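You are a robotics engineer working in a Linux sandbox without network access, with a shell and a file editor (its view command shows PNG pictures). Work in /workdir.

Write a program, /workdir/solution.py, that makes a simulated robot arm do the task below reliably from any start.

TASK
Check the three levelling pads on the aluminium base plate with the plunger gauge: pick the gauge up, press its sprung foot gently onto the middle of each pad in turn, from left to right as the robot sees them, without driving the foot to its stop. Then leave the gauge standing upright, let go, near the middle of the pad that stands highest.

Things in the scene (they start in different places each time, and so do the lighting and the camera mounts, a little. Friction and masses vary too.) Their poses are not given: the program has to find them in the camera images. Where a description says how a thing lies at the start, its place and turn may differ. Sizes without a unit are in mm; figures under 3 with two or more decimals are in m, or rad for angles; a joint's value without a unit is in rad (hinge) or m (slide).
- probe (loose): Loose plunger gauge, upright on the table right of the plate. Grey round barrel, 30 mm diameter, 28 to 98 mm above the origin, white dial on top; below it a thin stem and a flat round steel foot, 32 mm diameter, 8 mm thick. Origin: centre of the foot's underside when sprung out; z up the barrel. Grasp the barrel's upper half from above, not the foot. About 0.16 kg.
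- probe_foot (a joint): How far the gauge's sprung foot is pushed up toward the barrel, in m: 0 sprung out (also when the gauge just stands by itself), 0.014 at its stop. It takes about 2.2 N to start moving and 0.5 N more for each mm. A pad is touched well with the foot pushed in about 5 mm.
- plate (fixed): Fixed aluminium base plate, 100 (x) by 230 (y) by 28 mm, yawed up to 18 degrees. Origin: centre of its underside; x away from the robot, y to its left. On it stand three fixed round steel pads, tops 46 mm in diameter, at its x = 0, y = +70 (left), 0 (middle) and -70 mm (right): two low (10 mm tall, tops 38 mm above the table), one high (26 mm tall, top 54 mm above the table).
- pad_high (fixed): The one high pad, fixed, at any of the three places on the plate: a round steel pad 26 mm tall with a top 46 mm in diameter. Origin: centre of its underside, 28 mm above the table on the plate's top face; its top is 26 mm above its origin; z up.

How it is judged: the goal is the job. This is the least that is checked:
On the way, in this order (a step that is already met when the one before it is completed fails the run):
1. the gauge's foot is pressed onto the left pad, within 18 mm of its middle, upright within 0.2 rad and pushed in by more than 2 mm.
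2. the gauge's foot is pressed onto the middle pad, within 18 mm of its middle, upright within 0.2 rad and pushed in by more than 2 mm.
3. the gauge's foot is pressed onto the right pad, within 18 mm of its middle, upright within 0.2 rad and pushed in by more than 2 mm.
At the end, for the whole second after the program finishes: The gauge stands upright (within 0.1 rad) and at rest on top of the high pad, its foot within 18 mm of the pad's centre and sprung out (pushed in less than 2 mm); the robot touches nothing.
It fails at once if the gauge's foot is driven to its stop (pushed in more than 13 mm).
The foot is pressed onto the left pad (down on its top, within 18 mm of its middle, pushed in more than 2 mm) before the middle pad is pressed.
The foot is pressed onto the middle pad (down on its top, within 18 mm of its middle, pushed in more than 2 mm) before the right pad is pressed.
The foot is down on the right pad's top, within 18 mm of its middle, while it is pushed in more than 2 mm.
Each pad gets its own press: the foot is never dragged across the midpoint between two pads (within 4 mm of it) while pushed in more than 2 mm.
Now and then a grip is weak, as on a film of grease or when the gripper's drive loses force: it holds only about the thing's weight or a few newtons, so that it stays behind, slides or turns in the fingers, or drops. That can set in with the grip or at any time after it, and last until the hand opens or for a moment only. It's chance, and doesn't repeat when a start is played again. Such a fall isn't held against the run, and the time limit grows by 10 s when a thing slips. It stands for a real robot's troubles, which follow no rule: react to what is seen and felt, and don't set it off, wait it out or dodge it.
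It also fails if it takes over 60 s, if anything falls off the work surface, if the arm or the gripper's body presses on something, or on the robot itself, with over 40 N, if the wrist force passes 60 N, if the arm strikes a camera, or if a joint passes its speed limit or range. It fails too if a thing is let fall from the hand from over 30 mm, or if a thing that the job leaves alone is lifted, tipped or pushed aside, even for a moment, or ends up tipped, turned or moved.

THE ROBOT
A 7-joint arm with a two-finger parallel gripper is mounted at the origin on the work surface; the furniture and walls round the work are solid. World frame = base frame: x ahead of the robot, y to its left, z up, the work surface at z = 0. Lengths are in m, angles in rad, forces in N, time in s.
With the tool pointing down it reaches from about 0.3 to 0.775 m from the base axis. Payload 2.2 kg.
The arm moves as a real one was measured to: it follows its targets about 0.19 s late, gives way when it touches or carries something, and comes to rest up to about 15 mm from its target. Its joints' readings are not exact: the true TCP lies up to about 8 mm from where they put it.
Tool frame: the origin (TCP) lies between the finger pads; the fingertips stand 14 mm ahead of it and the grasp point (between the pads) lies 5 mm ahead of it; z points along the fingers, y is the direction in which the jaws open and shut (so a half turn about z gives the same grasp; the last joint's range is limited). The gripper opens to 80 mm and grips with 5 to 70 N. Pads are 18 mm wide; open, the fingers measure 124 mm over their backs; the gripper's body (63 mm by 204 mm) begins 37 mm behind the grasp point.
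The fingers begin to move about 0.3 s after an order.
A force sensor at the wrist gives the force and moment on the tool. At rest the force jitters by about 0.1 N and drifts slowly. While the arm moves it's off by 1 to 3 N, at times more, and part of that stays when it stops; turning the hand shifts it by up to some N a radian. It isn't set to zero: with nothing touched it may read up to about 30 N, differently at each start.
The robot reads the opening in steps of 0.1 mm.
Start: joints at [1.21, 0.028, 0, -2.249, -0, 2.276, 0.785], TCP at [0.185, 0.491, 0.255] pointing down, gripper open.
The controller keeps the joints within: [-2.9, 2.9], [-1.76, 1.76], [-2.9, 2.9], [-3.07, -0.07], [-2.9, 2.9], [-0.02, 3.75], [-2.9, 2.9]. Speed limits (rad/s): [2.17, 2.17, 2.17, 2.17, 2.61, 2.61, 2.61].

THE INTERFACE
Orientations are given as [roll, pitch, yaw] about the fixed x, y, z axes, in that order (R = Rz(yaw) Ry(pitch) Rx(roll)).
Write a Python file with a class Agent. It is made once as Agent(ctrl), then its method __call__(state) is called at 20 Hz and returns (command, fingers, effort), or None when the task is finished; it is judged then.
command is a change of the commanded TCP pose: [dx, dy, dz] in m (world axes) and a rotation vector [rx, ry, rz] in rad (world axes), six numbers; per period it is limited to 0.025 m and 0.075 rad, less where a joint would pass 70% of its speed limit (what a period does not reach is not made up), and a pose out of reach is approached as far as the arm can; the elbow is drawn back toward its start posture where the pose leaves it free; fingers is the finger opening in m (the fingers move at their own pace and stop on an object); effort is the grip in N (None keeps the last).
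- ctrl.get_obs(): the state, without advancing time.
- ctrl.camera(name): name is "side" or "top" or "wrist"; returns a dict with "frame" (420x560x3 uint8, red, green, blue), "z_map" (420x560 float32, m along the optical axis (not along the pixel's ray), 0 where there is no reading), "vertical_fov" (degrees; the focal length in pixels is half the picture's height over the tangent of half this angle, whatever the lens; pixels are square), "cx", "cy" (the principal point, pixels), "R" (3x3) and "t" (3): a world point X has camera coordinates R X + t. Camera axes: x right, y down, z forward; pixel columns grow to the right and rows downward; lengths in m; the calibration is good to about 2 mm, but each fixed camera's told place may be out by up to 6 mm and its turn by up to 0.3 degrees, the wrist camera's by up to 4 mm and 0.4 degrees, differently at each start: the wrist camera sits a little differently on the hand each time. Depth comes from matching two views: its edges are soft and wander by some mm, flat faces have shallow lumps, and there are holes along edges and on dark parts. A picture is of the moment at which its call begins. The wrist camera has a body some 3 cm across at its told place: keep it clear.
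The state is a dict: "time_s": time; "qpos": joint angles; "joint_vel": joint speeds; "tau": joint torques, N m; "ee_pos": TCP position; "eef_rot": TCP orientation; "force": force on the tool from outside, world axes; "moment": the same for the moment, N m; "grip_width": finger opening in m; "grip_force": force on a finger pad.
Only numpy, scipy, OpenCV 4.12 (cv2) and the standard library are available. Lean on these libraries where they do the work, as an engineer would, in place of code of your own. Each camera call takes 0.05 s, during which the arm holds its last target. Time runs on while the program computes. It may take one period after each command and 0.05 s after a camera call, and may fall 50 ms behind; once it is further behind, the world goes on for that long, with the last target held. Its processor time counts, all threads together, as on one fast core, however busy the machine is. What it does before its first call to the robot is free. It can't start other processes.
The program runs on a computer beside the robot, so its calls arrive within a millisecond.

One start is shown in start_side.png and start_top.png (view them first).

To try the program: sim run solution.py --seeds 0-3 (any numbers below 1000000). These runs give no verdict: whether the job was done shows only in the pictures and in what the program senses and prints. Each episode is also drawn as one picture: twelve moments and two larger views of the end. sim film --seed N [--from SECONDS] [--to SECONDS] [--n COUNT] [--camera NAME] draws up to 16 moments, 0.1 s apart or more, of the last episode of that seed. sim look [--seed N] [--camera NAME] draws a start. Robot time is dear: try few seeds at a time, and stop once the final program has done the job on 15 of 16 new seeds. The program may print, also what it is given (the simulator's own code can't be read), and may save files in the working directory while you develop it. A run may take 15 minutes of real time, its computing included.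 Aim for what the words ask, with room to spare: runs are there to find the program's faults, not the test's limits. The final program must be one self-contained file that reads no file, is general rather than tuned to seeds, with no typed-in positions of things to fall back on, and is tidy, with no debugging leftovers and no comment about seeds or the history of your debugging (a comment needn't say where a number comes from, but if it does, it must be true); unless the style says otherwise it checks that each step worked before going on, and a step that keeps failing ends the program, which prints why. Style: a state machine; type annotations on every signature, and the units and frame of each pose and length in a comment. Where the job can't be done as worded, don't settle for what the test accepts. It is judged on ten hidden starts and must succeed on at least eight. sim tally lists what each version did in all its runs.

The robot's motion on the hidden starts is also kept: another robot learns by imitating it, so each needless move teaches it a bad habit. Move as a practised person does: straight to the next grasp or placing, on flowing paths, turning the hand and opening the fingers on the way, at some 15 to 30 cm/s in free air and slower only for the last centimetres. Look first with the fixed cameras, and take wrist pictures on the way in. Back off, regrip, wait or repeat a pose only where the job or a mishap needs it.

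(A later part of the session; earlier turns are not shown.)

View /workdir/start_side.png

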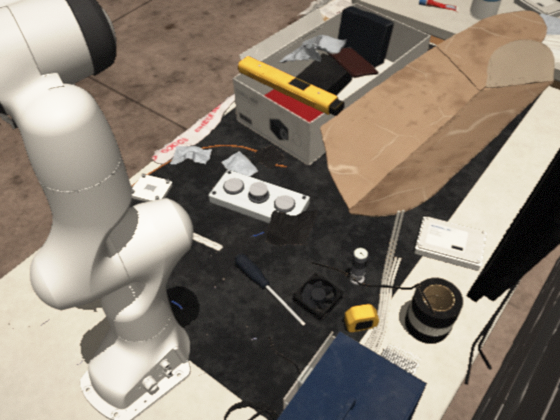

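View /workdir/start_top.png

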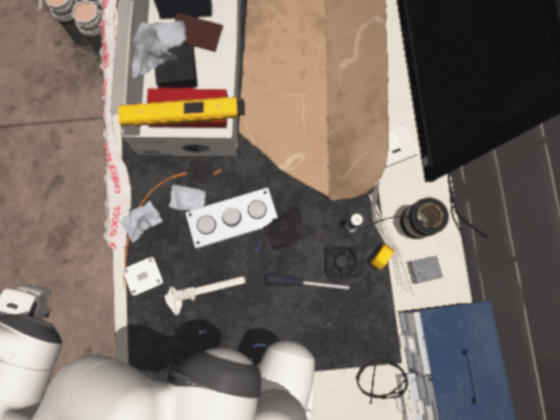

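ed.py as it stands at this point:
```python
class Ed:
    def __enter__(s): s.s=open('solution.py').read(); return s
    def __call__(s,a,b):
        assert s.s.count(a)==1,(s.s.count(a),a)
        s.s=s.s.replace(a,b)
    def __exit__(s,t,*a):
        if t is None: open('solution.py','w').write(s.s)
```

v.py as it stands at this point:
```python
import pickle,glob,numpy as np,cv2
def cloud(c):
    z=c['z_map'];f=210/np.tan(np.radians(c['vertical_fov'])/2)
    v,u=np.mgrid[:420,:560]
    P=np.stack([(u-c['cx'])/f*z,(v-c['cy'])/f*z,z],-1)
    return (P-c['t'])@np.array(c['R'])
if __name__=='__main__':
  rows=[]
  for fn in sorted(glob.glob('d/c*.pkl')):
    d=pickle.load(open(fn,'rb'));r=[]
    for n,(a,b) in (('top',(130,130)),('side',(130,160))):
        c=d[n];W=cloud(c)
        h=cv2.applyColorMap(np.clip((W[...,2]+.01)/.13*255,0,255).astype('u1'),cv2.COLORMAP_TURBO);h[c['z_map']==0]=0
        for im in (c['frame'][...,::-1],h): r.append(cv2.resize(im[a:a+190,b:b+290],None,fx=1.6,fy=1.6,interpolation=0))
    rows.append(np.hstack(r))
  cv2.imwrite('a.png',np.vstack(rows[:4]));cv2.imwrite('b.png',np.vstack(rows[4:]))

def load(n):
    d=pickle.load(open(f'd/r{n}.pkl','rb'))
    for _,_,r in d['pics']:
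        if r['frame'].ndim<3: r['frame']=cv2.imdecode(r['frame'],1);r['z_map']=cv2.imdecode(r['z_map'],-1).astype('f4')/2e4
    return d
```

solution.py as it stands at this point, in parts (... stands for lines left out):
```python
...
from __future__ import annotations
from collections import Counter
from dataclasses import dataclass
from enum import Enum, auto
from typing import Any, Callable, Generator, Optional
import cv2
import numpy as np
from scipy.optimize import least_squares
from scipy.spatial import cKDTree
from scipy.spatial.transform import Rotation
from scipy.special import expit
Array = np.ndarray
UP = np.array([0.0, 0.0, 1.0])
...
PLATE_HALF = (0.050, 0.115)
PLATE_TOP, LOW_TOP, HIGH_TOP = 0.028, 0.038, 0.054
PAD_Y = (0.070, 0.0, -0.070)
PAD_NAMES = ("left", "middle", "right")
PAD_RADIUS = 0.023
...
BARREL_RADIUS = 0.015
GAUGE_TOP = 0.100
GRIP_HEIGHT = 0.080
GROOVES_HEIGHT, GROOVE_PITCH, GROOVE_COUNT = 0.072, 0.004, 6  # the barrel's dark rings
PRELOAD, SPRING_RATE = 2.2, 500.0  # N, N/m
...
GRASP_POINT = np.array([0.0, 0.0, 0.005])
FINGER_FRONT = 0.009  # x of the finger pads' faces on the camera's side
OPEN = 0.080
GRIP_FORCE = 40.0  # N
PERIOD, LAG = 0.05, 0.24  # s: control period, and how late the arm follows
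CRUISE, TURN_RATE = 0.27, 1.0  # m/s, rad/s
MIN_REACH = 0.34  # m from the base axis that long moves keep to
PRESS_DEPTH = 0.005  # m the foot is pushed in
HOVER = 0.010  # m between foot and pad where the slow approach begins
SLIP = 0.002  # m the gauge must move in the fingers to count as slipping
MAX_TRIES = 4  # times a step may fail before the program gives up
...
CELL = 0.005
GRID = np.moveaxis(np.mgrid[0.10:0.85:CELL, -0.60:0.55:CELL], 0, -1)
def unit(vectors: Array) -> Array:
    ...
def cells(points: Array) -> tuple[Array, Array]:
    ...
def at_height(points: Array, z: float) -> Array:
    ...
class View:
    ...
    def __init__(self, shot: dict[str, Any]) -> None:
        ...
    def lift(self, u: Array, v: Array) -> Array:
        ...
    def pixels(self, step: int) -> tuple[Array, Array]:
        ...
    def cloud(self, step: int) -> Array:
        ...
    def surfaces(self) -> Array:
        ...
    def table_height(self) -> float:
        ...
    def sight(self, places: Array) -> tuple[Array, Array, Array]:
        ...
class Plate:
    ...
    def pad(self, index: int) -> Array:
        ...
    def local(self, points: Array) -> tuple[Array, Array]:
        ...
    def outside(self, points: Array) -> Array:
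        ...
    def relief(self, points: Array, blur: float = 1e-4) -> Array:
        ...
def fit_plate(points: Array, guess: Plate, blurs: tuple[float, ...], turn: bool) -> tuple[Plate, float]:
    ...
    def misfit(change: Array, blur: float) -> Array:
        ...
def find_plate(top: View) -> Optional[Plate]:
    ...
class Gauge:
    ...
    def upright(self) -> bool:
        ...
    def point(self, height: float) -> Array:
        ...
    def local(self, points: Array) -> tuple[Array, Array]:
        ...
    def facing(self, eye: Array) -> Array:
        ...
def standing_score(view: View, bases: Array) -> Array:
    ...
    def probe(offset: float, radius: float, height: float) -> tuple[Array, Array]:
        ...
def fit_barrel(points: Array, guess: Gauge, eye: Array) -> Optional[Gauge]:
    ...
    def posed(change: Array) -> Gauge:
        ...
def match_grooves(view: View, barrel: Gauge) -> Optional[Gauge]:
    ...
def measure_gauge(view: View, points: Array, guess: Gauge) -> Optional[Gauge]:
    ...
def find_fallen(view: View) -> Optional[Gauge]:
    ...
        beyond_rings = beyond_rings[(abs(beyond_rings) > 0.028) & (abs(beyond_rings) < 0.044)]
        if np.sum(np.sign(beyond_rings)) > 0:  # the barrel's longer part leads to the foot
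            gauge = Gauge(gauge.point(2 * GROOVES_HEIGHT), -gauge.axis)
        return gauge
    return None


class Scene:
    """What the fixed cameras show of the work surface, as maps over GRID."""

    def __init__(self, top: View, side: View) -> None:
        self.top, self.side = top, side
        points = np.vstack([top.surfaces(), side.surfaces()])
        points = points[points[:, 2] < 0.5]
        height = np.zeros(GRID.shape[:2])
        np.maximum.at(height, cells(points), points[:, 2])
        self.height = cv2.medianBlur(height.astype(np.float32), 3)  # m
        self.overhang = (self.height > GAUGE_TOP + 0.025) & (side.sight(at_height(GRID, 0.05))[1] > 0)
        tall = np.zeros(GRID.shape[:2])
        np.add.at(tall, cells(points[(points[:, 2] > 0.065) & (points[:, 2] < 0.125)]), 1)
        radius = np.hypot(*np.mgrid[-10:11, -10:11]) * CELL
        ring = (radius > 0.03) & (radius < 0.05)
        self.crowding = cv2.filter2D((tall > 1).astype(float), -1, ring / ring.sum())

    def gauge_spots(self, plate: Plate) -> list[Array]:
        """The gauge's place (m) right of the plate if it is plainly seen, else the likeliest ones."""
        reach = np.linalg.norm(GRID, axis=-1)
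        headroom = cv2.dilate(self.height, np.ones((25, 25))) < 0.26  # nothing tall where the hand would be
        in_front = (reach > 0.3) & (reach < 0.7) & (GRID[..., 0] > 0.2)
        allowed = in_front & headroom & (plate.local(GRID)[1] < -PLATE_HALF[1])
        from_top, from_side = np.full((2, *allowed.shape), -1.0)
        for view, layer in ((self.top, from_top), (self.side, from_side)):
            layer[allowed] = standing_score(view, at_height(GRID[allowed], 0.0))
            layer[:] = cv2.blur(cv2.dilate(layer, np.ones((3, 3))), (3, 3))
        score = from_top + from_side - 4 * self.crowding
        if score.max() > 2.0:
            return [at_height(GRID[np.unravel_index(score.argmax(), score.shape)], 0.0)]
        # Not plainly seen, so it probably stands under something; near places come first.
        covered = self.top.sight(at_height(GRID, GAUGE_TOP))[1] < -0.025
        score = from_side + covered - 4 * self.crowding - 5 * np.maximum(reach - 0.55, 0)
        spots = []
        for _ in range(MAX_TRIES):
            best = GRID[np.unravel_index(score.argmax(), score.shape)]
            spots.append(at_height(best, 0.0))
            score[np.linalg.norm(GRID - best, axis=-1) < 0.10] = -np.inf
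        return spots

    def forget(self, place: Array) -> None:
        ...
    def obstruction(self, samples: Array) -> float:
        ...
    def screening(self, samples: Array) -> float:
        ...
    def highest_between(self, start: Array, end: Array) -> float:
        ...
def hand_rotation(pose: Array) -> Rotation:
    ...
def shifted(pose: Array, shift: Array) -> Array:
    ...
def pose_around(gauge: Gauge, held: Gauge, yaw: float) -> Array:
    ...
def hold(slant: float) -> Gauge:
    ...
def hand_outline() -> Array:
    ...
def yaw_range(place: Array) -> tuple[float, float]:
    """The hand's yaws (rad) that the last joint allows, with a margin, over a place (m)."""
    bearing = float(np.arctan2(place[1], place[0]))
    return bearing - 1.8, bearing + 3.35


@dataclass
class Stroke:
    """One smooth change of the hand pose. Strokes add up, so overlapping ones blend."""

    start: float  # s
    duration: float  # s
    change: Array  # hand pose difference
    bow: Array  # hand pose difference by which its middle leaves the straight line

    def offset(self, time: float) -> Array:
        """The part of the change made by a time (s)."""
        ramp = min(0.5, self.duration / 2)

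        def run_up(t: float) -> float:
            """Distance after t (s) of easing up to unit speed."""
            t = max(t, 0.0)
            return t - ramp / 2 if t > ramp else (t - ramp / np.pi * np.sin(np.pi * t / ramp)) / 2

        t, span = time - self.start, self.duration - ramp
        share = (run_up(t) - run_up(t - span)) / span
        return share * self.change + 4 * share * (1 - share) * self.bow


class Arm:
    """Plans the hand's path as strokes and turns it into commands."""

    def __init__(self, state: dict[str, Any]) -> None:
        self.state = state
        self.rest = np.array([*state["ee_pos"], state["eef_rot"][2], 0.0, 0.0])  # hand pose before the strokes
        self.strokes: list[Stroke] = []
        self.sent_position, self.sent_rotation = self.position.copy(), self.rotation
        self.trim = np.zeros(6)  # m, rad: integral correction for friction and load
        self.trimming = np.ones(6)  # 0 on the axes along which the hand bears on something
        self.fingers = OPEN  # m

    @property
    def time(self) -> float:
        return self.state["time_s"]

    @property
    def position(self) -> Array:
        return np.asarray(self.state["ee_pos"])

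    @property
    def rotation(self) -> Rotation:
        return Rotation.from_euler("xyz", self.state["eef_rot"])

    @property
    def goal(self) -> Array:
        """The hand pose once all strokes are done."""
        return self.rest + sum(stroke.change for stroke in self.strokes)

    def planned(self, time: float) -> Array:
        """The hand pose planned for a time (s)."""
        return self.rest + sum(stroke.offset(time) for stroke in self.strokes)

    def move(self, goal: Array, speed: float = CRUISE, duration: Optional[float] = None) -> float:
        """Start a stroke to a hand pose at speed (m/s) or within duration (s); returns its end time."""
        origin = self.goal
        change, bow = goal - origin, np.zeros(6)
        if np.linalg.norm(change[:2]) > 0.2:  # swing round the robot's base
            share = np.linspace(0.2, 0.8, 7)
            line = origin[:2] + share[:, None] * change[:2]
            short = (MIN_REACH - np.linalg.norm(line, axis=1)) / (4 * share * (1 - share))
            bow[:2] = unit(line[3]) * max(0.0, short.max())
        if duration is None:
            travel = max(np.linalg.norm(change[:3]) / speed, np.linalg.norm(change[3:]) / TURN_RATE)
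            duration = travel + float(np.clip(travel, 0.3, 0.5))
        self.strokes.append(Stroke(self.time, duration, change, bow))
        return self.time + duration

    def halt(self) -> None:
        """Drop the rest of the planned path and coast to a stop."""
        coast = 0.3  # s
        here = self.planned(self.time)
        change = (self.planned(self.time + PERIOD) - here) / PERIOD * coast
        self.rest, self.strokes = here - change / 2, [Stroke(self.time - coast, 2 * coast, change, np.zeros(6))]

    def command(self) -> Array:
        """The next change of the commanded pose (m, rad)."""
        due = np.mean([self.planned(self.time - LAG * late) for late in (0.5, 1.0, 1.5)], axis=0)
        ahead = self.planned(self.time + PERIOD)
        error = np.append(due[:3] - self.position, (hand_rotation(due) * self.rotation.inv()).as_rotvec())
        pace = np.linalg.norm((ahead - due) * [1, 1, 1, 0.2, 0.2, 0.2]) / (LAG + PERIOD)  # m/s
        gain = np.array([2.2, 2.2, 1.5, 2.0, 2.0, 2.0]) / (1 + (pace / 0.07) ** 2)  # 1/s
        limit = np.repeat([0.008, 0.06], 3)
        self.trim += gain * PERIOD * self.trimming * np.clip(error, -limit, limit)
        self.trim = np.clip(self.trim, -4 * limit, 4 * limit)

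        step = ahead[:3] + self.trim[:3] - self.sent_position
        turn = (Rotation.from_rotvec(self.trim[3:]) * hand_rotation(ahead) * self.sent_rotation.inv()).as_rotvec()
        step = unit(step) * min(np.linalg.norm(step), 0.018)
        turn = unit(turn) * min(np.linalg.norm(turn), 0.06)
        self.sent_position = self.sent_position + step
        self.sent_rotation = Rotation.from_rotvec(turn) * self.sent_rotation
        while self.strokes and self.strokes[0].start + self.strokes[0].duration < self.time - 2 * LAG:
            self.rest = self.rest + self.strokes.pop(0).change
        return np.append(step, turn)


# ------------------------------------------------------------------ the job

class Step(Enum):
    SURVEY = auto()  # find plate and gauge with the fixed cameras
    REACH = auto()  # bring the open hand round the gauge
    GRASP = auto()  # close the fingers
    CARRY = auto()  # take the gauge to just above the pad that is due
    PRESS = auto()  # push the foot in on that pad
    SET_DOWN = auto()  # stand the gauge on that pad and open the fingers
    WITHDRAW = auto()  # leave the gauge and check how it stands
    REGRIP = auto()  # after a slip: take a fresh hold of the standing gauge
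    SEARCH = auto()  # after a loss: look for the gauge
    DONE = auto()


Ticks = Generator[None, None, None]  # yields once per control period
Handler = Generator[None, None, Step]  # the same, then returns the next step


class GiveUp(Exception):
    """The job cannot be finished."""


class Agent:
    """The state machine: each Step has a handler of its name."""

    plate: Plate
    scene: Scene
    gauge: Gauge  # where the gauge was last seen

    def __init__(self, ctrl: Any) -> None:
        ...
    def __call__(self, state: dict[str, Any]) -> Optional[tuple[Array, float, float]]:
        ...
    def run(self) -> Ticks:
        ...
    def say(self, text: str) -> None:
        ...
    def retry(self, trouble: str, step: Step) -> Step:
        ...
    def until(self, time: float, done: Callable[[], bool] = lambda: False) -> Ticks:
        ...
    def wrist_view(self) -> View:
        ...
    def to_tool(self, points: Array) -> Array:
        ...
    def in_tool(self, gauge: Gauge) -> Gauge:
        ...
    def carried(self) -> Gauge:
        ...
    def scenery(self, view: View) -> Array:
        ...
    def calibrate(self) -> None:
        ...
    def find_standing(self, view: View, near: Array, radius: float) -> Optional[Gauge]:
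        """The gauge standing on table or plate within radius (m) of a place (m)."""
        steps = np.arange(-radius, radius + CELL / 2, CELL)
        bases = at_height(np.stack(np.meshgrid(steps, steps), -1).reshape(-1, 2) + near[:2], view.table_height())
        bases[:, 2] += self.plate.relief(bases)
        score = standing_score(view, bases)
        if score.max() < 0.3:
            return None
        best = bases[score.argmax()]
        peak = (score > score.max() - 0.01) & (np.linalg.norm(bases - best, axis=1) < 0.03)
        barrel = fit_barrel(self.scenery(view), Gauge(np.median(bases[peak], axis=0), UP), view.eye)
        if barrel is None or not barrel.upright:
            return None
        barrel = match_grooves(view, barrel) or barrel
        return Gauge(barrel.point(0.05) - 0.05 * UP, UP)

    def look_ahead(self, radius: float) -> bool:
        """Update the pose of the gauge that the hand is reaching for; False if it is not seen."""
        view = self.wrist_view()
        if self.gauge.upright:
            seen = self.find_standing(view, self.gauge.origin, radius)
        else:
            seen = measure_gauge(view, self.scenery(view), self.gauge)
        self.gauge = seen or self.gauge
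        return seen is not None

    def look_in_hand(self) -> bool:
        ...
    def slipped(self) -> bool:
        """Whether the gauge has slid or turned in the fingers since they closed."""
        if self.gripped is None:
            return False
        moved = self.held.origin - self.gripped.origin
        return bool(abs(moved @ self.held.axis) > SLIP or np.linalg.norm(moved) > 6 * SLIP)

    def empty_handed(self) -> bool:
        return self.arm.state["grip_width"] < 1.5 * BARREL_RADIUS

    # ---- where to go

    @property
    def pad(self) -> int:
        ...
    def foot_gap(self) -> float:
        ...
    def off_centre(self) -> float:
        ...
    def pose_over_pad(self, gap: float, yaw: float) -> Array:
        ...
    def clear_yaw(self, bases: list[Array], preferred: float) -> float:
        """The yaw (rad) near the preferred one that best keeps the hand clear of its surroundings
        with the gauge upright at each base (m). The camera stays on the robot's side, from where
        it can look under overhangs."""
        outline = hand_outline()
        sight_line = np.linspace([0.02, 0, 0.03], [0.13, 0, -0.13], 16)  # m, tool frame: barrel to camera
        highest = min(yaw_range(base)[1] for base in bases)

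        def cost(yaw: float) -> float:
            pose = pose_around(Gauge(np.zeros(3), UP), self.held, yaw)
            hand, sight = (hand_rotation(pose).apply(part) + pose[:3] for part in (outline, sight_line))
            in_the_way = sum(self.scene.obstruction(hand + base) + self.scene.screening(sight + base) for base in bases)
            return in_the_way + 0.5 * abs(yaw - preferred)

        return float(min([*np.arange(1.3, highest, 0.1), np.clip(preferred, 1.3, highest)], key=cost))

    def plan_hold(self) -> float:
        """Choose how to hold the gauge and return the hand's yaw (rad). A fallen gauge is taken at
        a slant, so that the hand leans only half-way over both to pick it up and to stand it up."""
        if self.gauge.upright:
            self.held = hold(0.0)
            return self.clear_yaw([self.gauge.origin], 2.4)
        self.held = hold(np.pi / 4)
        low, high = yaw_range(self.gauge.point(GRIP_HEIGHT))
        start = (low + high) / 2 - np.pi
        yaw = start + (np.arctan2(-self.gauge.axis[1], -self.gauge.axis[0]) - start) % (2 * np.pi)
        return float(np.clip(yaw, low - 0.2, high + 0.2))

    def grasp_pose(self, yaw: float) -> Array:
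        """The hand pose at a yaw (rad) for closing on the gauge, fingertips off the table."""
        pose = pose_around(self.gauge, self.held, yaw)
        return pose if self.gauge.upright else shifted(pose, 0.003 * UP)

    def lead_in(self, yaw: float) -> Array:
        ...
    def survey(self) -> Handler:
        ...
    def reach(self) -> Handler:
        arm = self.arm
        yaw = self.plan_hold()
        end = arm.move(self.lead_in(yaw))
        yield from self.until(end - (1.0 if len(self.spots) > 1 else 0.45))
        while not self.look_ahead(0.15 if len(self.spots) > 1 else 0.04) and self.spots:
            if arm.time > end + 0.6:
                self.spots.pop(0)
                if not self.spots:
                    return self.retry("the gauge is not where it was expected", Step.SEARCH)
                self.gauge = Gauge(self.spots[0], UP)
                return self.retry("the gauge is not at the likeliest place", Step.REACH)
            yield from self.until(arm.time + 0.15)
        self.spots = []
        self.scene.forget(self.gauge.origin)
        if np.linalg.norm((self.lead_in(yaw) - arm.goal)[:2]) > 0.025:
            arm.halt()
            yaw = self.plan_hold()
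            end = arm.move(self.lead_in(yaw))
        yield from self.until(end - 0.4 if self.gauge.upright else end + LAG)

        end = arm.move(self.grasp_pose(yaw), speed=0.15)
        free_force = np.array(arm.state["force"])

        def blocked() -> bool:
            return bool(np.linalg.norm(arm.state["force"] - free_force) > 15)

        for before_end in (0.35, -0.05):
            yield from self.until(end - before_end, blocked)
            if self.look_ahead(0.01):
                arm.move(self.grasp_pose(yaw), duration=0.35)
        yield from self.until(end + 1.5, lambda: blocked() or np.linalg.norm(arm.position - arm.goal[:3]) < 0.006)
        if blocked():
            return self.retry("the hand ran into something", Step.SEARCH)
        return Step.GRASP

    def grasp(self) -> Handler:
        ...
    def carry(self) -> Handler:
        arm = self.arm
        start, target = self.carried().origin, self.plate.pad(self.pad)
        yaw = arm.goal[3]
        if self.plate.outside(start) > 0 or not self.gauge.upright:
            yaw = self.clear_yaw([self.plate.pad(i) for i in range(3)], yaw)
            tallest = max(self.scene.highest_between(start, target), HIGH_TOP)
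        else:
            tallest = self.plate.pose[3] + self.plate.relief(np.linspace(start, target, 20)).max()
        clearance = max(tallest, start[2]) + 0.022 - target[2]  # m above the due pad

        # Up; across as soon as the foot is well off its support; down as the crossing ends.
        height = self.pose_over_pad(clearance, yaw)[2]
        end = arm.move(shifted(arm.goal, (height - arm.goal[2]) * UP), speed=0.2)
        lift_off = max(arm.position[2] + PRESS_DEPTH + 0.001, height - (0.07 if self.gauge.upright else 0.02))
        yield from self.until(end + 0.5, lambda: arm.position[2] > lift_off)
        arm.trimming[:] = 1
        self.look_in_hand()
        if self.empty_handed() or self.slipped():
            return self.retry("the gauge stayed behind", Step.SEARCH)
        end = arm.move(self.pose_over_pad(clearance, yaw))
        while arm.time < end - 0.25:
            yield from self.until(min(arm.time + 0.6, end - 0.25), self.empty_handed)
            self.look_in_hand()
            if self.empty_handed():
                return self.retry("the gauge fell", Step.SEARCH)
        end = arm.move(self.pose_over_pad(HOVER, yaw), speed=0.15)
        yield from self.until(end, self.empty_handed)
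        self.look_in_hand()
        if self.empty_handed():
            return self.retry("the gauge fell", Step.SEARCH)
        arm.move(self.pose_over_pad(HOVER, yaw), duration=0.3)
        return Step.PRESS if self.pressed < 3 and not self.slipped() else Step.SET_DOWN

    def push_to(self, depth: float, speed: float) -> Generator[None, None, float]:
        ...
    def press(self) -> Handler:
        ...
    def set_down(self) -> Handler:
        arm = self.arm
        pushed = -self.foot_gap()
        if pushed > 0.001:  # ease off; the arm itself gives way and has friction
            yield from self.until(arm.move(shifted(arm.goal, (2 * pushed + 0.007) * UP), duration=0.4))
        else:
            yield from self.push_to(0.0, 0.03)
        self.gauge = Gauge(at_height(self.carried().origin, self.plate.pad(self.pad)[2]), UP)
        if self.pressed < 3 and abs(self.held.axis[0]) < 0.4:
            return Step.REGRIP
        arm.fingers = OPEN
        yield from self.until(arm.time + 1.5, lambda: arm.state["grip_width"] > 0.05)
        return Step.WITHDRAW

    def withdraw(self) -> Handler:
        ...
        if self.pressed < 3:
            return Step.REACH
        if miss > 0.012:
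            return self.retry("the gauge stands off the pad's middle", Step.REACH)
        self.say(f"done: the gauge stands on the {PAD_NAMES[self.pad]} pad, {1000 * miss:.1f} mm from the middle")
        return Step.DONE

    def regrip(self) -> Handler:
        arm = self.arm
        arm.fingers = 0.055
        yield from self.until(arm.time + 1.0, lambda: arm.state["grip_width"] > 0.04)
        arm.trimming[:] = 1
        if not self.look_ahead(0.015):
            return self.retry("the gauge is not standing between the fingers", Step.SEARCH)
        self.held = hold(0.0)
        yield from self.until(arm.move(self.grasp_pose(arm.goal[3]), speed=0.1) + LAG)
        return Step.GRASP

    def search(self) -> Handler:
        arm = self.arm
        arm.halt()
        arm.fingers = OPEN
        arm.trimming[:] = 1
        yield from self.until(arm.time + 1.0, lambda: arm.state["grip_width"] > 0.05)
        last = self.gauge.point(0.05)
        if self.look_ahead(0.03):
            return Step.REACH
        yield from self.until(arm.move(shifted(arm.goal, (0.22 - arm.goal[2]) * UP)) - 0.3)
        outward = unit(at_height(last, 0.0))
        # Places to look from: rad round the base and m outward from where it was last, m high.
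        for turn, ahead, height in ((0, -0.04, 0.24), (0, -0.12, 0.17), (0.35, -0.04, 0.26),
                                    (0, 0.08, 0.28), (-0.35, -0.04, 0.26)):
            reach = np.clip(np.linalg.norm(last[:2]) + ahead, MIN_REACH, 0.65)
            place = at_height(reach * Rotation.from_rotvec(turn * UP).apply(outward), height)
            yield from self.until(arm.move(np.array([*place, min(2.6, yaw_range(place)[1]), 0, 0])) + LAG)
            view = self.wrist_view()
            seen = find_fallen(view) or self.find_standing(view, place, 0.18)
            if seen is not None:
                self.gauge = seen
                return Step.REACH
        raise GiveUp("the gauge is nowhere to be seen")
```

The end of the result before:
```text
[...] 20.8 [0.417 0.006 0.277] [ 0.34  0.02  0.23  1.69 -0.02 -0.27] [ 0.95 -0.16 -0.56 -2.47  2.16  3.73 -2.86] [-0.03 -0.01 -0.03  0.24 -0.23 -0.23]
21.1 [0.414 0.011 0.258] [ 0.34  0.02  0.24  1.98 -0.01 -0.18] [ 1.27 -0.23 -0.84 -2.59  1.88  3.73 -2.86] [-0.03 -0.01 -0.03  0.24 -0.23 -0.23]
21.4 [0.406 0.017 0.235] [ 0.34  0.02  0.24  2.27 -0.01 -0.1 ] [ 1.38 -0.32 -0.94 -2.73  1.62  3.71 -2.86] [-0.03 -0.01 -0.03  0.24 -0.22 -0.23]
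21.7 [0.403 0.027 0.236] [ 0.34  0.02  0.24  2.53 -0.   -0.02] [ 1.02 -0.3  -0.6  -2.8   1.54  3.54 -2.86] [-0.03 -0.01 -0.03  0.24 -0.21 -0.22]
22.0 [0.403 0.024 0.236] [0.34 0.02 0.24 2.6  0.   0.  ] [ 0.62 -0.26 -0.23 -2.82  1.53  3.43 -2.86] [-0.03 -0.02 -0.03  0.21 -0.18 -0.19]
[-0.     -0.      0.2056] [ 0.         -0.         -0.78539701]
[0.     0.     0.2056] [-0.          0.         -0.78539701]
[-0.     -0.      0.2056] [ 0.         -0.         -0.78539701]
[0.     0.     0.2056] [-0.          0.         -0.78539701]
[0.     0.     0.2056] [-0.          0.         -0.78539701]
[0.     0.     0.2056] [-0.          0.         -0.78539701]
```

```bash
cd /workdir; python3 - <<'E'
from ed import Ed
with Ed() as rep:
    rep('''class Scene:
''','''def find_dial(view: View, plate: Plate) -> Optional[Gauge]:
    """Find a standing gauge from above, by its flat white dial at the right height."""
    v, u = np.mgrid[0:view.depth.shape[0]:2, 0:view.depth.shape[1]:2]
    grid = view.lift(u, v)
    table = view.table_height()
    height = grid[..., 2] - table - GAUGE_TOP
    bright = (view.grey[v, u] > 120) & (view.depth[v, u] > 0.12) & (height > -0.01) & (height < HIGH_TOP + 0.01)
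    _, labels, stats, _ = cv2.connectedComponentsWithStats(bright.astype(np.uint8))
    for label in np.nonzero(stats[1:, cv2.CC_STAT_AREA] > 80)[0] + 1:
        points = grid[labels == label]
        level = np.median(points[:, 2])
        flat = abs(points[:, 2] - level) < 0.003
        centre, radius = cv2.minEnclosingCircle(points[flat, :2].astype(np.float32))
        base = np.array([*centre, table])
        base[2] += plate.relief(base)
        spread = np.linalg.svd(points[flat, :2] - centre, compute_uv=False) / np.sqrt(flat.sum())
        is_disc = abs(radius - BARREL_RADIUS) < 0.004 and bool(np.all(abs(spread - 0.007) < 0.0015))
        if is_disc and flat.mean() > 0.6 and abs(level - base[2] - GAUGE_TOP) < 0.007:
            return Gauge(base, UP)
    return None


class Scene:
''')
    rep('''        score = from_side + covered - 4 * self.crowding - 5 * np.maximum(reach - 0.55, 0)
''','''        score = from_side + covered - 4 * self.crowding - 5 * np.maximum(reach - 0.55, 0)
        score[~(allowed & self.open_ground)] = -np.inf
''')
    rep('''ring / ring.sum())
''','''ring / ring.sum())
        self.open_ground = self.crowding < 0.12  # too little stands round it to be a corner of something
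''')
    rep('''        score = standing_score(view, bases)
''','''        score = standing_score(view, bases)
        if radius > 0.1:
            score *= self.scene.open_ground[cells(bases)]
''')
    rep('''            seen = self.find_standing(view, self.gauge.origin, radius)
        else:''','''            seen = self.find_standing(view, self.gauge.origin, radius) or find_dial(view, self.plate)
        else:''')
    rep('''return self.arm.state["grip_width"] < 1.5 * BARREL_RADIUS''','''return self.arm.state["grip_width"] < 2 * BARREL_RADIUS - 0.003''')
    a=rep.s.index("        self.held = hold(np.pi / 4)");b=rep.s.index("    def grasp_pose")
    rep.s=rep.s[:a]+'''        grip = self.gauge.point(GRIP_HEIGHT)
        low, high = yaw_range(grip)
        start = (low + high) / 2 - np.pi
        yaw = start + (np.arctan2(-self.gauge.axis[1], -self.gauge.axis[0]) - start) % (2 * np.pi)
        # Near the base the arm cannot fold enough to point the fingers far outward.
        outward = max(-self.gauge.axis[:2] @ unit(grip[:2]), 1e-3)
        slant = min(np.pi / 4, (0.3 + 2.5 * (np.linalg.norm(grip[:2]) - 0.32)) / outward)
        if slant < 0.3 or not low - 0.2 < yaw < high + 0.2:
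            raise GiveUp("the fallen gauge lies so that the arm cannot stand it up")
        self.held = hold(slant)
        return float(yaw)

'''+rep.s[b:]
    rep('''        highest = min(yaw_range(base)[1] for base in bases)
''','''        highest = min(yaw_range(base)[1] for base in bases)
        if self.slanted():  # a leaning hand must stay to the side, not fold toward the base
            highest -= 1.6
''')
    rep('''    def empty_handed(''','''    def slanted(self) -> bool:
        """Whether the gauge is held at a slant to the fingers."""
        return bool(abs(self.held.axis[0]) > 0.25)

    def empty_handed(''')
    rep("if self.pressed < 3 and abs(self.held.axis[0]) < 0.4:","if self.pressed < 3 and not self.slanted():")
    rep('''            return self.retry("the hand ran into something", Step.SEARCH)
''','''            arm.halt()
            yield from self.until(arm.move(self.lead_in(yaw)))
            return self.retry("the hand ran into something", Step.SEARCH)
        if np.linalg.norm(arm.position - arm.goal[:3]) > 0.015:
            raise GiveUp("the arm cannot reach the gauge")
''')
    rep('''        start, target = self.carried().origin, self.plate.pad(self.pad)
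''','''        self.rested = self.carried()
        start, target = self.rested.origin, self.plate.pad(self.pad)
''')
    rep('''"the gauge stayed behind", Step.SEARCH''','''"the gauge slid on lifting", Step.PUT_BACK''')
    rep('''    REGRIP = auto()''','''    PUT_BACK = auto()  # after a slip on lifting: lower the gauge to where it was
    REGRIP = auto()''')
    rep('''    gauge: Gauge  # where the gauge was last seen
''','''    gauge: Gauge  # where the gauge was last seen
    rested: Gauge  # where it was last lifted from
''')
    rep('''    def regrip(''','''    def put_back(self) -> Handler:
        arm = self.arm
        arm.halt()
        yield from self.until(arm.time + 2 * LAG, self.empty_handed)
        self.look_in_hand()
        if not self.empty_handed():
            down = pose_around(self.rested, self.held, arm.goal[3])
            yield from self.until(arm.move(down, speed=0.1) + LAG, self.empty_handed)
            arm.halt()
        self.gauge = self.rested
        return Step.REGRIP if self.gauge.upright and not self.slanted() else Step.SEARCH

    def regrip(''')
    rep('''        if not self.look_ahead(0.015):
            return self.retry("the gauge is not standing between the fingers", Step.SEARCH)
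''','''        if not self.look_ahead(0.02) or np.linalg.norm((self.gauge.origin - arm.position)[:2]) > 0.03:
            return self.retry("the gauge is not standing under the fingers", Step.SEARCH)
''')
    rep("        arm.fingers = 0.055\n","        arm.fingers = 0.065\n")
    rep('''        yield from self.until(arm.move(self.grasp_pose(arm.goal[3]), speed=0.1) + LAG)
''','''        end = arm.move(self.grasp_pose(arm.goal[3]), speed=0.12)
        yield from self.until(end)
        yield from self.until(end + 1.0, lambda: np.linalg.norm(arm.position - arm.goal[:3]) < 0.006)
''')
    a=rep.s.index("        last = self.gauge.point(0.05)")
    rep.s=rep.s[:a]+'''        last = at_height(self.gauge.point(GRIP_HEIGHT), 0.0)
        yield from self.until(arm.move(shifted(arm.goal, (0.22 - arm.goal[2]) * UP)) - 0.3)
        # Places to look from: rad round the base and m outward from where it was last, m high.
        for turn, ahead, height in ((0, -0.03, 0.26), (0, -0.12, 0.19), (-0.35, -0.04, 0.26),
                                    (0, 0.08, 0.28), (0.35, -0.04, 0.26)):
            reach = np.clip(np.linalg.norm(last) + ahead, MIN_REACH, 0.65)
            place = at_height(reach * Rotation.from_rotvec(turn * UP).apply(unit(last)), height)
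            yield from self.until(arm.move(np.array([*place, min(2.6, yaw_range(place)[1]), 0, 0])) + LAG)
            view = self.wrist_view()
            seen = find_dial(view, self.plate) or find_fallen(view)
            if seen is not None:
                self.gauge = seen
                return Step.REACH
        raise GiveUp("the gauge is nowhere to be seen")
'''
E
cat > t4.py <<'E'
from v import *
from solution import *
import time
np.set_printoptions(linewidth=200,suppress=True,precision=3)
for s in (2,20,13,16,14):
    d=load(s);pl=Plate(*d['plate'])
    for n,st,c in d['pics'][2:]:
        t=time.time();a=find_dial(View(c),pl);t=time.time()-t;b=find_fallen(View(c)) if s in(2,20,13) and st['time_s']>7 else None
        if a or b: print(s,round(st['time_s'],2),a and a.origin,b,round(t,3))
T,S=[View(c) for n,_,c in load(2)['pics'][:2]]
for v in T,S: v.eye=v.eye-v.table_height()*UP
sc=Scene(T,S);print([sc.crowding[cells(np.array(p))] for p in([.625,.07],[.635,.06],[.5,-.125],[.47,-.13],[.49,-.27])])
# offline check of joint margins for picking up a fallen gauge
def fk(q):
    T=np.eye(4);Z=[];O=[]
    for (a,dd,al),t in zip([(0,.333,0),(0,0,-1),(0,.316,1),(.0825,0,1),(-.0825,.384,-1),(0,0,1),(.088,0,1)],q):
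        ca,sa=np.cos(al*np.pi/2),np.sin(al*np.pi/2);c,s=np.cos(t),np.sin(t)
        T=T@np.array([[c,-s,0,a],[s*ca,c*ca,-sa,-sa*dd],[s*sa,c*sa,ca,ca*dd],[0,0,0,1]]);Z.append(T[:3,2]);O.append(T[:3,3])
    p=T[:3,3]+.2056*T[:3,2];Z=np.array(Z)
    return p,Rotation.from_matrix(T[:3,:3])*Rotation.from_rotvec([0,0,-np.pi/4]),np.vstack([np.cross(Z,p-np.array(O)).T,Z.T]),O
q0=np.array([1.21,.028,0,-2.249,0,2.276,.785]);lo=np.array([-2.9,-1.76,-2.9,-3.07,-2.9,-.02,-2.9]);hi=np.array([2.9,1.76,2.9,-.07,2.9,3.75,2.9])
def follow(q,a,b):
    m=(9,0)
    for u in np.r_[np.linspace(0,1,30),1,1]:
        P=a+u*(b-a);p,R,J,O=fk(q);q=q+np.linalg.pinv(J)@np.r_[P[:3]-p,(hand_rotation(P)*R.inv()).as_rotvec()]
        k=np.minimum(q-lo,hi-q);m=min(m,(round(float(k.min()),2),int(k.argmin())+1))
    return q,m,round(O[5][2],2)
A=Agent.__new__(Agent)
for r in (.34,.42,.5):
  for h in np.arange(-3,3.2,.5):
    ax=-np.array([np.cos(h),np.sin(h),0]);A.gauge=Gauge(np.array([r,0,.016])-.08*ax,ax)
    try: yaw=A.plan_hold()
    except GiveUp: print(r,h,'no');continue
    P0=np.array([r,0,.26,2.6,0,0]);q=np.array([0,-.1,0,-2.46,0,2.33,-1.8]);q,_,_=follow(q,P0,P0)
    P1=A.grasp_pose(yaw);q,m,z=follow(q,P0,P1);o=[]
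    for y in(1.3,2.1):
        P2=pose_around(Gauge(np.array([.45,.2,.04]),UP),A.held,y);q2,m2,z2=follow(q,shifted(P1,.15*UP),P2);P3=P2.copy();P3[1]-=.14;o+=[min(m2,follow(q2,P2,P3)[1]),z2]
    print(r,h,'slant %.2f'%np.arcsin(-A.held.axis[0]),m,z,o)
E
python3 t4.py
```

```text
2 7.33 [ 0.445 -0.094  0.004] None 0.005
2 7.43 [ 0.445 -0.085  0.004] None 0.005
2 9.58 [ 0.444 -0.072  0.004] None 0.006
2 13.63 [ 0.444 -0.071  0.005] None 0.005
2 15.18 [ 0.445 -0.073  0.004] None 0.006
20 3.83 [ 0.409 -0.196  0.005] None 0.004
20 7.22 [ 0.422 -0.093  0.006] None 0.004
20 9.43 [ 0.423 -0.069  0.006] None 0.006
20 13.18 [ 0.423 -0.068  0.007] None 0.003
20 14.68 [ 0.424 -0.07   0.006] None 0.004
13 3.73 [ 0.413 -0.172  0.005] None 0.004
13 9.47 None Gauge(origin=array([0.42 , 0.007, 0.018]), axis=array([-0.996,  0.092, -0.006])) 0.004
13 12.38 None Gauge(origin=array([0.419, 0.009, 0.019]), axis=array([-0.996,  0.086, -0.016])) 0.004
16 18.97 [0.536 0.096 0.059] None 0.004
14 19.46 [0.492 0.186 0.059] None 0.004
[np.float64(0.10416666666666667), np.float64(0.09374999999999997), np.float64(0.005208333333333329), np.float64(0.005208333333333336), np.float64(0.05208333333333334)]
0.34 -3.0 slant 0.79 (0.26, 4) 0.23 [(0.49, 7), np.float64(0.33), (0.49, 7), np.float64(0.32)]
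0.34 -2.5 no
0.34 -2.0 no
0.34 -1.5 slant 0.79 (0.17, 4) 0.19 [(0.13, 4), np.float64(0.32), (0.13, 4), np.float64(0.31)]
0.34 -1.0 slant 0.65 (0.03, 4) 0.14 [(-0.05, 4), np.float64(0.32), (-0.05, 4), np.float64(0.31)]
0.34 -0.5 slant 0.40 (-0.59, 6) 0.05 [(-0.58, 6), np.float64(0.28), (-0.58, 6), np.float64(0.29)]
0.34 0.0 slant 0.35 (-1.4, 6) 0.01 [(-1.4, 6), np.float64(0.29), (-1.4, 6), np.float64(0.3)]
0.34 0.5 slant 0.40 (-0.22, 6) 0.16 [(-0.98, 6), np.float64(0.28), (-0.75, 6), np.float64(0.28)]
0.34 1.0 slant 0.65 (0.08, 4) 0.22 [(0.08, 4), np.float64(0.34), (-2.03, 1), np.float64(0.26)]
0.34 1.5 slant 0.79 (0.18, 4) 0.23 [(0.21, 4), np.float64(0.33), (0.21, 4), np.float64(0.32)]
0.34 2.0 slant 0.79 (0.25, 4) 0.23 [(0.4, 4), np.float64(0.33), (0.33, 4), np.float64(0.32)]
0.34 2.5 slant 0.79 (0.26, 4) 0.23 [(0.56, 4), np.float64(0.33), (0.46, 4), np.float64(0.32)]
0.34 3.0 slant 0.79 (0.26, 4) 0.23 [(0.6, 7), np.float64(0.33), (0.54, 4), np.float64(0.32)]
0.42 -3.0 slant 0.79 (0.49, 4) 0.23 [(0.49, 7), np.float64(0.32), (0.49, 7), np.float64(0.32)]
0.42 -2.5 no
0.42 -2.0 no
0.42 -1.5 slant 0.79 (-0.72, 7) 0.23 [(-0.42, 7), np.float64(0.33), (-0.42, 7), np.float64(0.32)]
0.42 -1.0 slant 0.79 (-0.72, 7) 0.23 [(-0.41, 7), np.float64(0.33), (-0.41, 7), np.float64(0.32)]
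0.42 -0.5 slant 0.63 (-0.54, 7) 0.21 [(-0.92, 6), np.float64(0.28), (-0.73, 7), np.float64(0.3)]
0.42 0.0 slant 0.55 (-0.93, 6) 0.05 [(-0.79, 6), np.float64(0.26), (-0.79, 6), np.float64(0.27)]
0.42 0.5 slant 0.63 (0.26, 4) 0.21 [(-0.98, 6), np.float64(0.24), (-3.41, 7), np.float64(0.33)]
0.42 1.0 slant 0.79 (0.34, 4) 0.23 [(0.3, 4), np.float64(0.33), (-11.47, 5), np.float64(0.21)]
0.42 1.5 slant 0.79 (0.43, 4) 0.23 [(0.45, 4), np.float64(0.33), (0.34, 4), np.float64(0.32)]
0.42 2.0 slant 0.79 (0.48, 4) 0.23 [(0.66, 4), np.float64(0.33), (0.46, 4), np.float64(0.32)]
0.42 2.5 slant 0.79 (0.49, 4) 0.23 [(0.82, 4), np.float64(0.32), (0.54, 4), np.float64(0.32)]
0.42 3.0 slant 0.79 (0.49, 4) 0.23 [(0.62, 7), np.float64(0.32), (0.54, 4), np.float64(0.32)]
0.5 -3.0 slant 0.79 (0.5, 7) 0.23 [(0.49, 7), np.float64(0.32), (0.49, 7), np.float64(0.32)]
0.5 -2.5 no
0.5 -2.0 no
0.5 -1.5 slant 0.79 (-0.44, 7) 0.22 [(-0.25, 7), np.float64(0.33), (-0.25, 7), np.float64(0.32)]
0.5 -1.0 slant 0.79 (-0.61, 7) 0.22 [(-0.23, 7), np.float64(0.33), (-0.23, 7), np.float64(0.32)]
0.5 -0.5 slant 0.79 (-0.75, 7) 0.23 [(-0.46, 7), np.float64(0.33), (-0.46, 7), np.float64(0.32)]
0.5 0.0 slant 0.75 (-0.44, 6) 0.1 [(-1.06, 6), np.float64(0.22), (-0.65, 6), np.float64(0.22)]
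0.5 0.5 slant 0.79 (0.52, 4) 0.23 [(0.35, 4), np.float64(0.32), (-0.66, 7), np.float64(0.24)]
0.5 1.0 slant 0.79 (0.6, 4) 0.22 [(0.5, 4), np.float64(0.33), (0.37, 4), np.float64(0.28)]
0.5 1.5 slant 0.79 (0.69, 4) 0.22 [(0.65, 4), np.float64(0.33), (0.46, 4), np.float64(0.32)]
0.5 2.0 slant 0.79 (0.74, 4) 0.22 [(0.83, 4), np.float64(0.32), (0.54, 4), np.float64(0.32)]
0.5 2.5 slant 0.79 (0.74, 4) 0.23 [(0.85, 4), np.float64(0.32), (0.54, 4), np.float64(0.32)]
0.5 3.0 slant 0.79 (0.63, 7) 0.23 [(0.64, 7), np.float64(0.32), (0.54, 4), np.float64(0.32)]
```

```bash
cd /workdir; python3 - <<'E' > t5.py
s=open('t4.py').read()
print("from solution import *");print(s[s.index('def fk'):s.index('for r in (.34')])
print('''
for sl in (.79,1.15):
 for r in (.34,.42,.5):
  for h in (-1.8,-1.4,-1,-.5,0,.5,.8,1.1,1.5,2.5,3.4):
    ax=-np.array([np.cos(h),np.sin(h),0]);A.gauge=Gauge(np.array([r,0,.016])-.08*ax,ax);A.held=hold(sl)
    P0=np.array([r,0,.26,2.6,0,0]);q=np.array([0,-.1,0,-2.46,0,2.33,-1.8]);q,_,_=follow(q,P0,P0)
    P1=A.grasp_pose(h);q,m,z=follow(q,P0,shifted(P1,.07*UP));q,m1,z=follow(q,shifted(P1,.07*UP),P1);o=[]
    q,_,_=follow(q,P1,shifted(P1,.15*UP))
    for y in(1.3,1.7,2.1):
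        P2=pose_around(Gauge(np.array([.45,.2,.04]),UP),A.held,y);q2,m2,z2=follow(q,shifted(P1,.15*UP),P2);P3=P2.copy();P3[1]-=.14;o+=[min(m2,follow(q2,P2,P3)[1]),float(z2)]
    print(sl,r,h,min(m,m1),z,o)
''')
E
python3 t5.py
```

```text
0.79 0.34 -1.8 (-0.02, 7) 0.2 [(0.08, 7), 0.32, (0.08, 7), 0.31, (0.08, 7), 0.31]
0.79 0.34 -1.4 (0.15, 4) 0.18 [(0.19, 4), 0.32, (0.19, 4), 0.31, (0.19, 4), 0.31]
0.79 0.34 -1 (0.03, 4) 0.16 [(0.03, 4), 0.31, (0.03, 4), 0.31, (0.03, 4), 0.3]
0.79 0.34 -0.5 (-0.34, 6) 0.14 [(-0.95, 6), 0.21, (-0.71, 6), 0.22, (-0.44, 6), 0.22]
0.79 0.34 0 (-0.84, 6) 0.11 [(-0.98, 6), 0.21, (-0.75, 6), 0.21, (-0.47, 6), 0.22]
0.79 0.34 0.5 (-0.3, 6) 0.2 [(-1.25, 6), 0.21, (-1.1, 6), 0.21, (-0.91, 6), 0.21]
0.79 0.34 0.8 (0.04, 4) 0.23 [(0.08, 4), 0.33, (-0.0, 4), 0.3, (-3.26, 7), 0.32]
0.79 0.34 1.1 (0.11, 4) 0.23 [(0.14, 4), 0.33, (0.14, 4), 0.33, (0.04, 4), 0.3]
0.79 0.34 1.5 (0.19, 4) 0.23 [(0.28, 4), 0.33, (0.25, 4), 0.32, (0.21, 4), 0.32]
0.79 0.34 2.5 (0.26, 4) 0.23 [(0.62, 4), 0.32, (0.56, 4), 0.32, (0.46, 4), 0.32]
0.79 0.34 3.4 (0.26, 4) 0.23 [(0.43, 7), 0.32, (0.43, 7), 0.32, (0.43, 7), 0.32]
0.79 0.42 -1.8 (-0.74, 7) 0.23 [(-0.46, 7), 0.33, (-0.46, 7), 0.33, (-0.46, 7), 0.32]
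0.79 0.42 -1.4 (-0.73, 7) 0.23 [(-0.33, 7), 0.33, (-0.33, 7), 0.33, (-0.33, 7), 0.32]
0.79 0.42 -1 (-0.69, 7) 0.23 [(-0.24, 7), 0.33, (-0.24, 7), 0.33, (-0.24, 7), 0.32]
0.79 0.42 -0.5 (-0.15, 6) 0.15 [(0.09, 4), 0.32, (0.09, 4), 0.31, (0.09, 4), 0.31]
0.79 0.42 0 (-0.59, 6) 0.11 [(-0.98, 6), 0.21, (-0.74, 6), 0.21, (-0.46, 6), 0.22]
0.79 0.42 0.5 (0.26, 4) 0.23 [(-8.81, 3), 0.22, (-0.59, 6), 0.23, (-3.3, 7), 0.32]
0.79 0.42 0.8 (0.31, 4) 0.23 [(0.28, 4), 0.33, (-94.75, 7), 0.29, (-0.34, 6), 0.23]
0.79 0.42 1.1 (0.36, 4) 0.23 [(0.36, 4), 0.33, (0.3, 4), 0.32, (0.12, 4), 0.32]
0.79 0.42 1.5 (0.44, 4) 0.23 [(0.48, 4), 0.33, (0.41, 4), 0.32, (0.33, 4), 0.32]
0.79 0.42 2.5 (0.49, 4) 0.23 [(0.82, 4), 0.32, (0.68, 4), 0.32, (0.54, 4), 0.32]
0.79 0.42 3.4 (0.45, 7) 0.23 [(0.42, 7), 0.32, (0.42, 7), 0.32, (0.42, 7), 0.32]
0.79 0.5 -1.8 (-0.47, 7) 0.22 [(-0.32, 7), 0.33, (-0.32, 7), 0.32, (-0.32, 7), 0.32]
0.79 0.5 -1.4 (-0.51, 7) 0.22 [(-0.24, 7), 0.33, (-0.24, 7), 0.32, (-0.24, 7), 0.32]
0.79 0.5 -1 (-0.59, 7) 0.22 [(-0.18, 7), 0.33, (-0.18, 7), 0.32, (-0.18, 7), 0.32]
0.79 0.5 -0.5 (-0.72, 7) 0.23 [(-0.25, 7), 0.33, (-0.25, 7), 0.32, (-0.25, 7), 0.32]
0.79 0.5 0 (-0.37, 6) 0.11 [(-1.06, 6), 0.21, (-0.86, 6), 0.21, (-0.61, 6), 0.21]
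0.79 0.5 0.5 (0.51, 4) 0.23 [(0.35, 4), 0.32, (-0.78, 6), 0.21, (-0.55, 7), 0.24]
0.79 0.5 0.8 (0.56, 4) 0.23 [(0.44, 4), 0.32, (0.37, 4), 0.31, (-0.71, 6), 0.21]
0.79 0.5 1.1 (0.61, 4) 0.22 [(0.53, 4), 0.33, (0.45, 4), 0.32, (0.37, 4), 0.3]
0.79 0.5 1.5 (0.7, 4) 0.22 [(0.65, 4), 0.32, (0.56, 4), 0.32, (0.46, 4), 0.32]
0.79 0.5 2.5 (0.74, 4) 0.23 [(0.85, 4), 0.32, (0.68, 4), 0.32, (0.54, 4), 0.32]
0.79 0.5 3.4 (0.43, 7) 0.23 [(0.41, 7), 0.32, (0.41, 7), 0.32, (0.41, 7), 0.32]
1.15 0.34 -1.8 (0.2, 7) 0.22 [(0.26, 4), 0.27, (0.26, 4), 0.27, (0.26, 4), 0.27]
1.15 0.34 -1.4 (0.14, 4) 0.21 [(0.16, 4), 0.27, (0.16, 4), 0.26, (0.16, 4), 0.27]
1.15 0.34 -1 (0.06, 4) 0.2 [(0.07, 4), 0.27, (0.07, 4), 0.26, (0.07, 4), 0.26]
1.15 0.34 -0.5 (0.0, 4) 0.19 [(0.02, 4), 0.26, (0.02, 4), 0.25, (0.02, 4), 0.25]
1.15 0.34 0 (-0.25, 6) 0.18 [(-45.93, 1), 0.23, (-12.35, 7), 0.13, (-9.32, 2), 0.17]
1.15 0.34 0.5 (0.04, 4) 0.24 [(0.02, 4), 0.27, (0.02, 4), 0.26, (0.02, 4), 0.24]
1.15 0.34 0.8 (0.08, 4) 0.24 [(0.06, 4), 0.29, (0.06, 4), 0.26, (0.06, 4), 0.24]
1.15 0.34 1.1 (0.12, 4) 0.24 [(0.11, 4), 0.28, (0.11, 4), 0.28, (0.09, 4), 0.25]
1.15 0.34 1.5 (0.17, 4) 0.25 [(0.21, 4), 0.28, (0.19, 4), 0.28, (0.15, 4), 0.28]
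1.15 0.34 2.5 (0.26, 4) 0.25 [(0.42, 4), 0.28, (0.4, 4), 0.28, (0.33, 4), 0.28]
1.15 0.34 3.4 (0.26, 4) 0.25 [(0.4, 7), 0.28, (0.4, 7), 0.28, (0.4, 7), 0.28]
1.15 0.42 -1.8 (-0.59, 7) 0.24 [(-0.21, 7), 0.28, (-0.21, 7), 0.28, (-0.21, 7), 0.28]
1.15 0.42 -1.4 (-0.49, 7) 0.24 [(0.06, 7), 0.28, (0.06, 7), 0.28, (0.06, 7), 0.28]
1.15 0.42 -1 (-0.4, 7) 0.24 [(0.34, 4), 0.28, (0.34, 4), 0.28, (0.34, 4), 0.28]
1.15 0.42 -0.5 (-0.25, 7) 0.24 [(0.26, 4), 0.28, (0.26, 4), 0.28, (0.26, 4), 0.28]
1.15 0.42 0 (0.04, 6) 0.18 [(0.17, 4), 0.27, (0.17, 4), 0.26, (0.16, 4), 0.26]
1.15 0.42 0.5 (0.29, 4) 0.24 [(0.24, 4), 0.28, (0.21, 4), 0.28, (0.18, 4), 0.25]
1.15 0.42 0.8 (0.32, 4) 0.24 [(0.3, 4), 0.28, (0.26, 4), 0.28, (0.2, 4), 0.27]
1.15 0.42 1.1 (0.36, 4) 0.24 [(0.35, 4), 0.28, (0.31, 4), 0.28, (0.25, 4), 0.28]
1.15 0.42 1.5 (0.42, 4) 0.24 [(0.45, 4), 0.28, (0.4, 4), 0.28, (0.32, 4), 0.28]
1.15 0.42 2.5 (0.49, 4) 0.25 [(0.67, 4), 0.28, (0.61, 4), 0.28, (0.5, 4), 0.28]
1.15 0.42 3.4 (0.41, 7) 0.25 [(0.39, 7), 0.28, (0.39, 7), 0.28, (0.39, 7), 0.28]
1.15 0.5 -1.8 (-0.23, 7) 0.24 [(-0.12, 7), 0.28, (-0.12, 7), 0.28, (-0.12, 7), 0.28]
1.15 0.5 -1.4 (-0.1, 7) 0.23 [(0.12, 7), 0.28, (0.12, 7), 0.28, (0.12, 7), 0.28]
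1.15 0.5 -1 (-0.02, 7) 0.23 [(0.39, 7), 0.28, (0.39, 7), 0.28, (0.39, 7), 0.28]
1.15 0.5 -0.5 (0.3, 6) 0.21 [(0.5, 4), 0.28, (0.5, 4), 0.28, (0.5, 4), 0.28]
1.15 0.5 0 (0.21, 6) 0.18 [(0.4, 4), 0.28, (0.4, 4), 0.27, (0.39, 4), 0.27]
1.15 0.5 0.5 (0.53, 4) 0.24 [(0.46, 4), 0.28, (0.42, 4), 0.28, (0.38, 4), 0.27]
1.15 0.5 0.8 (0.57, 4) 0.23 [(0.51, 4), 0.28, (0.46, 4), 0.28, (0.4, 4), 0.28]
1.15 0.5 1.1 (0.62, 4) 0.23 [(0.57, 4), 0.28, (0.51, 4), 0.28, (0.44, 4), 0.28]
1.15 0.5 1.5 (0.68, 4) 0.24 [(0.67, 4), 0.28, (0.59, 4), 0.28, (0.5, 4), 0.28]
1.15 0.5 2.5 (0.74, 4) 0.25 [(0.91, 4), 0.28, (0.79, 4), 0.28, (0.59, 4), 0.28]
1.15 0.5 3.4 (0.41, 7) 0.25 [(0.39, 7), 0.28, (0.39, 7), 0.28, (0.39, 7), 0.28]
```

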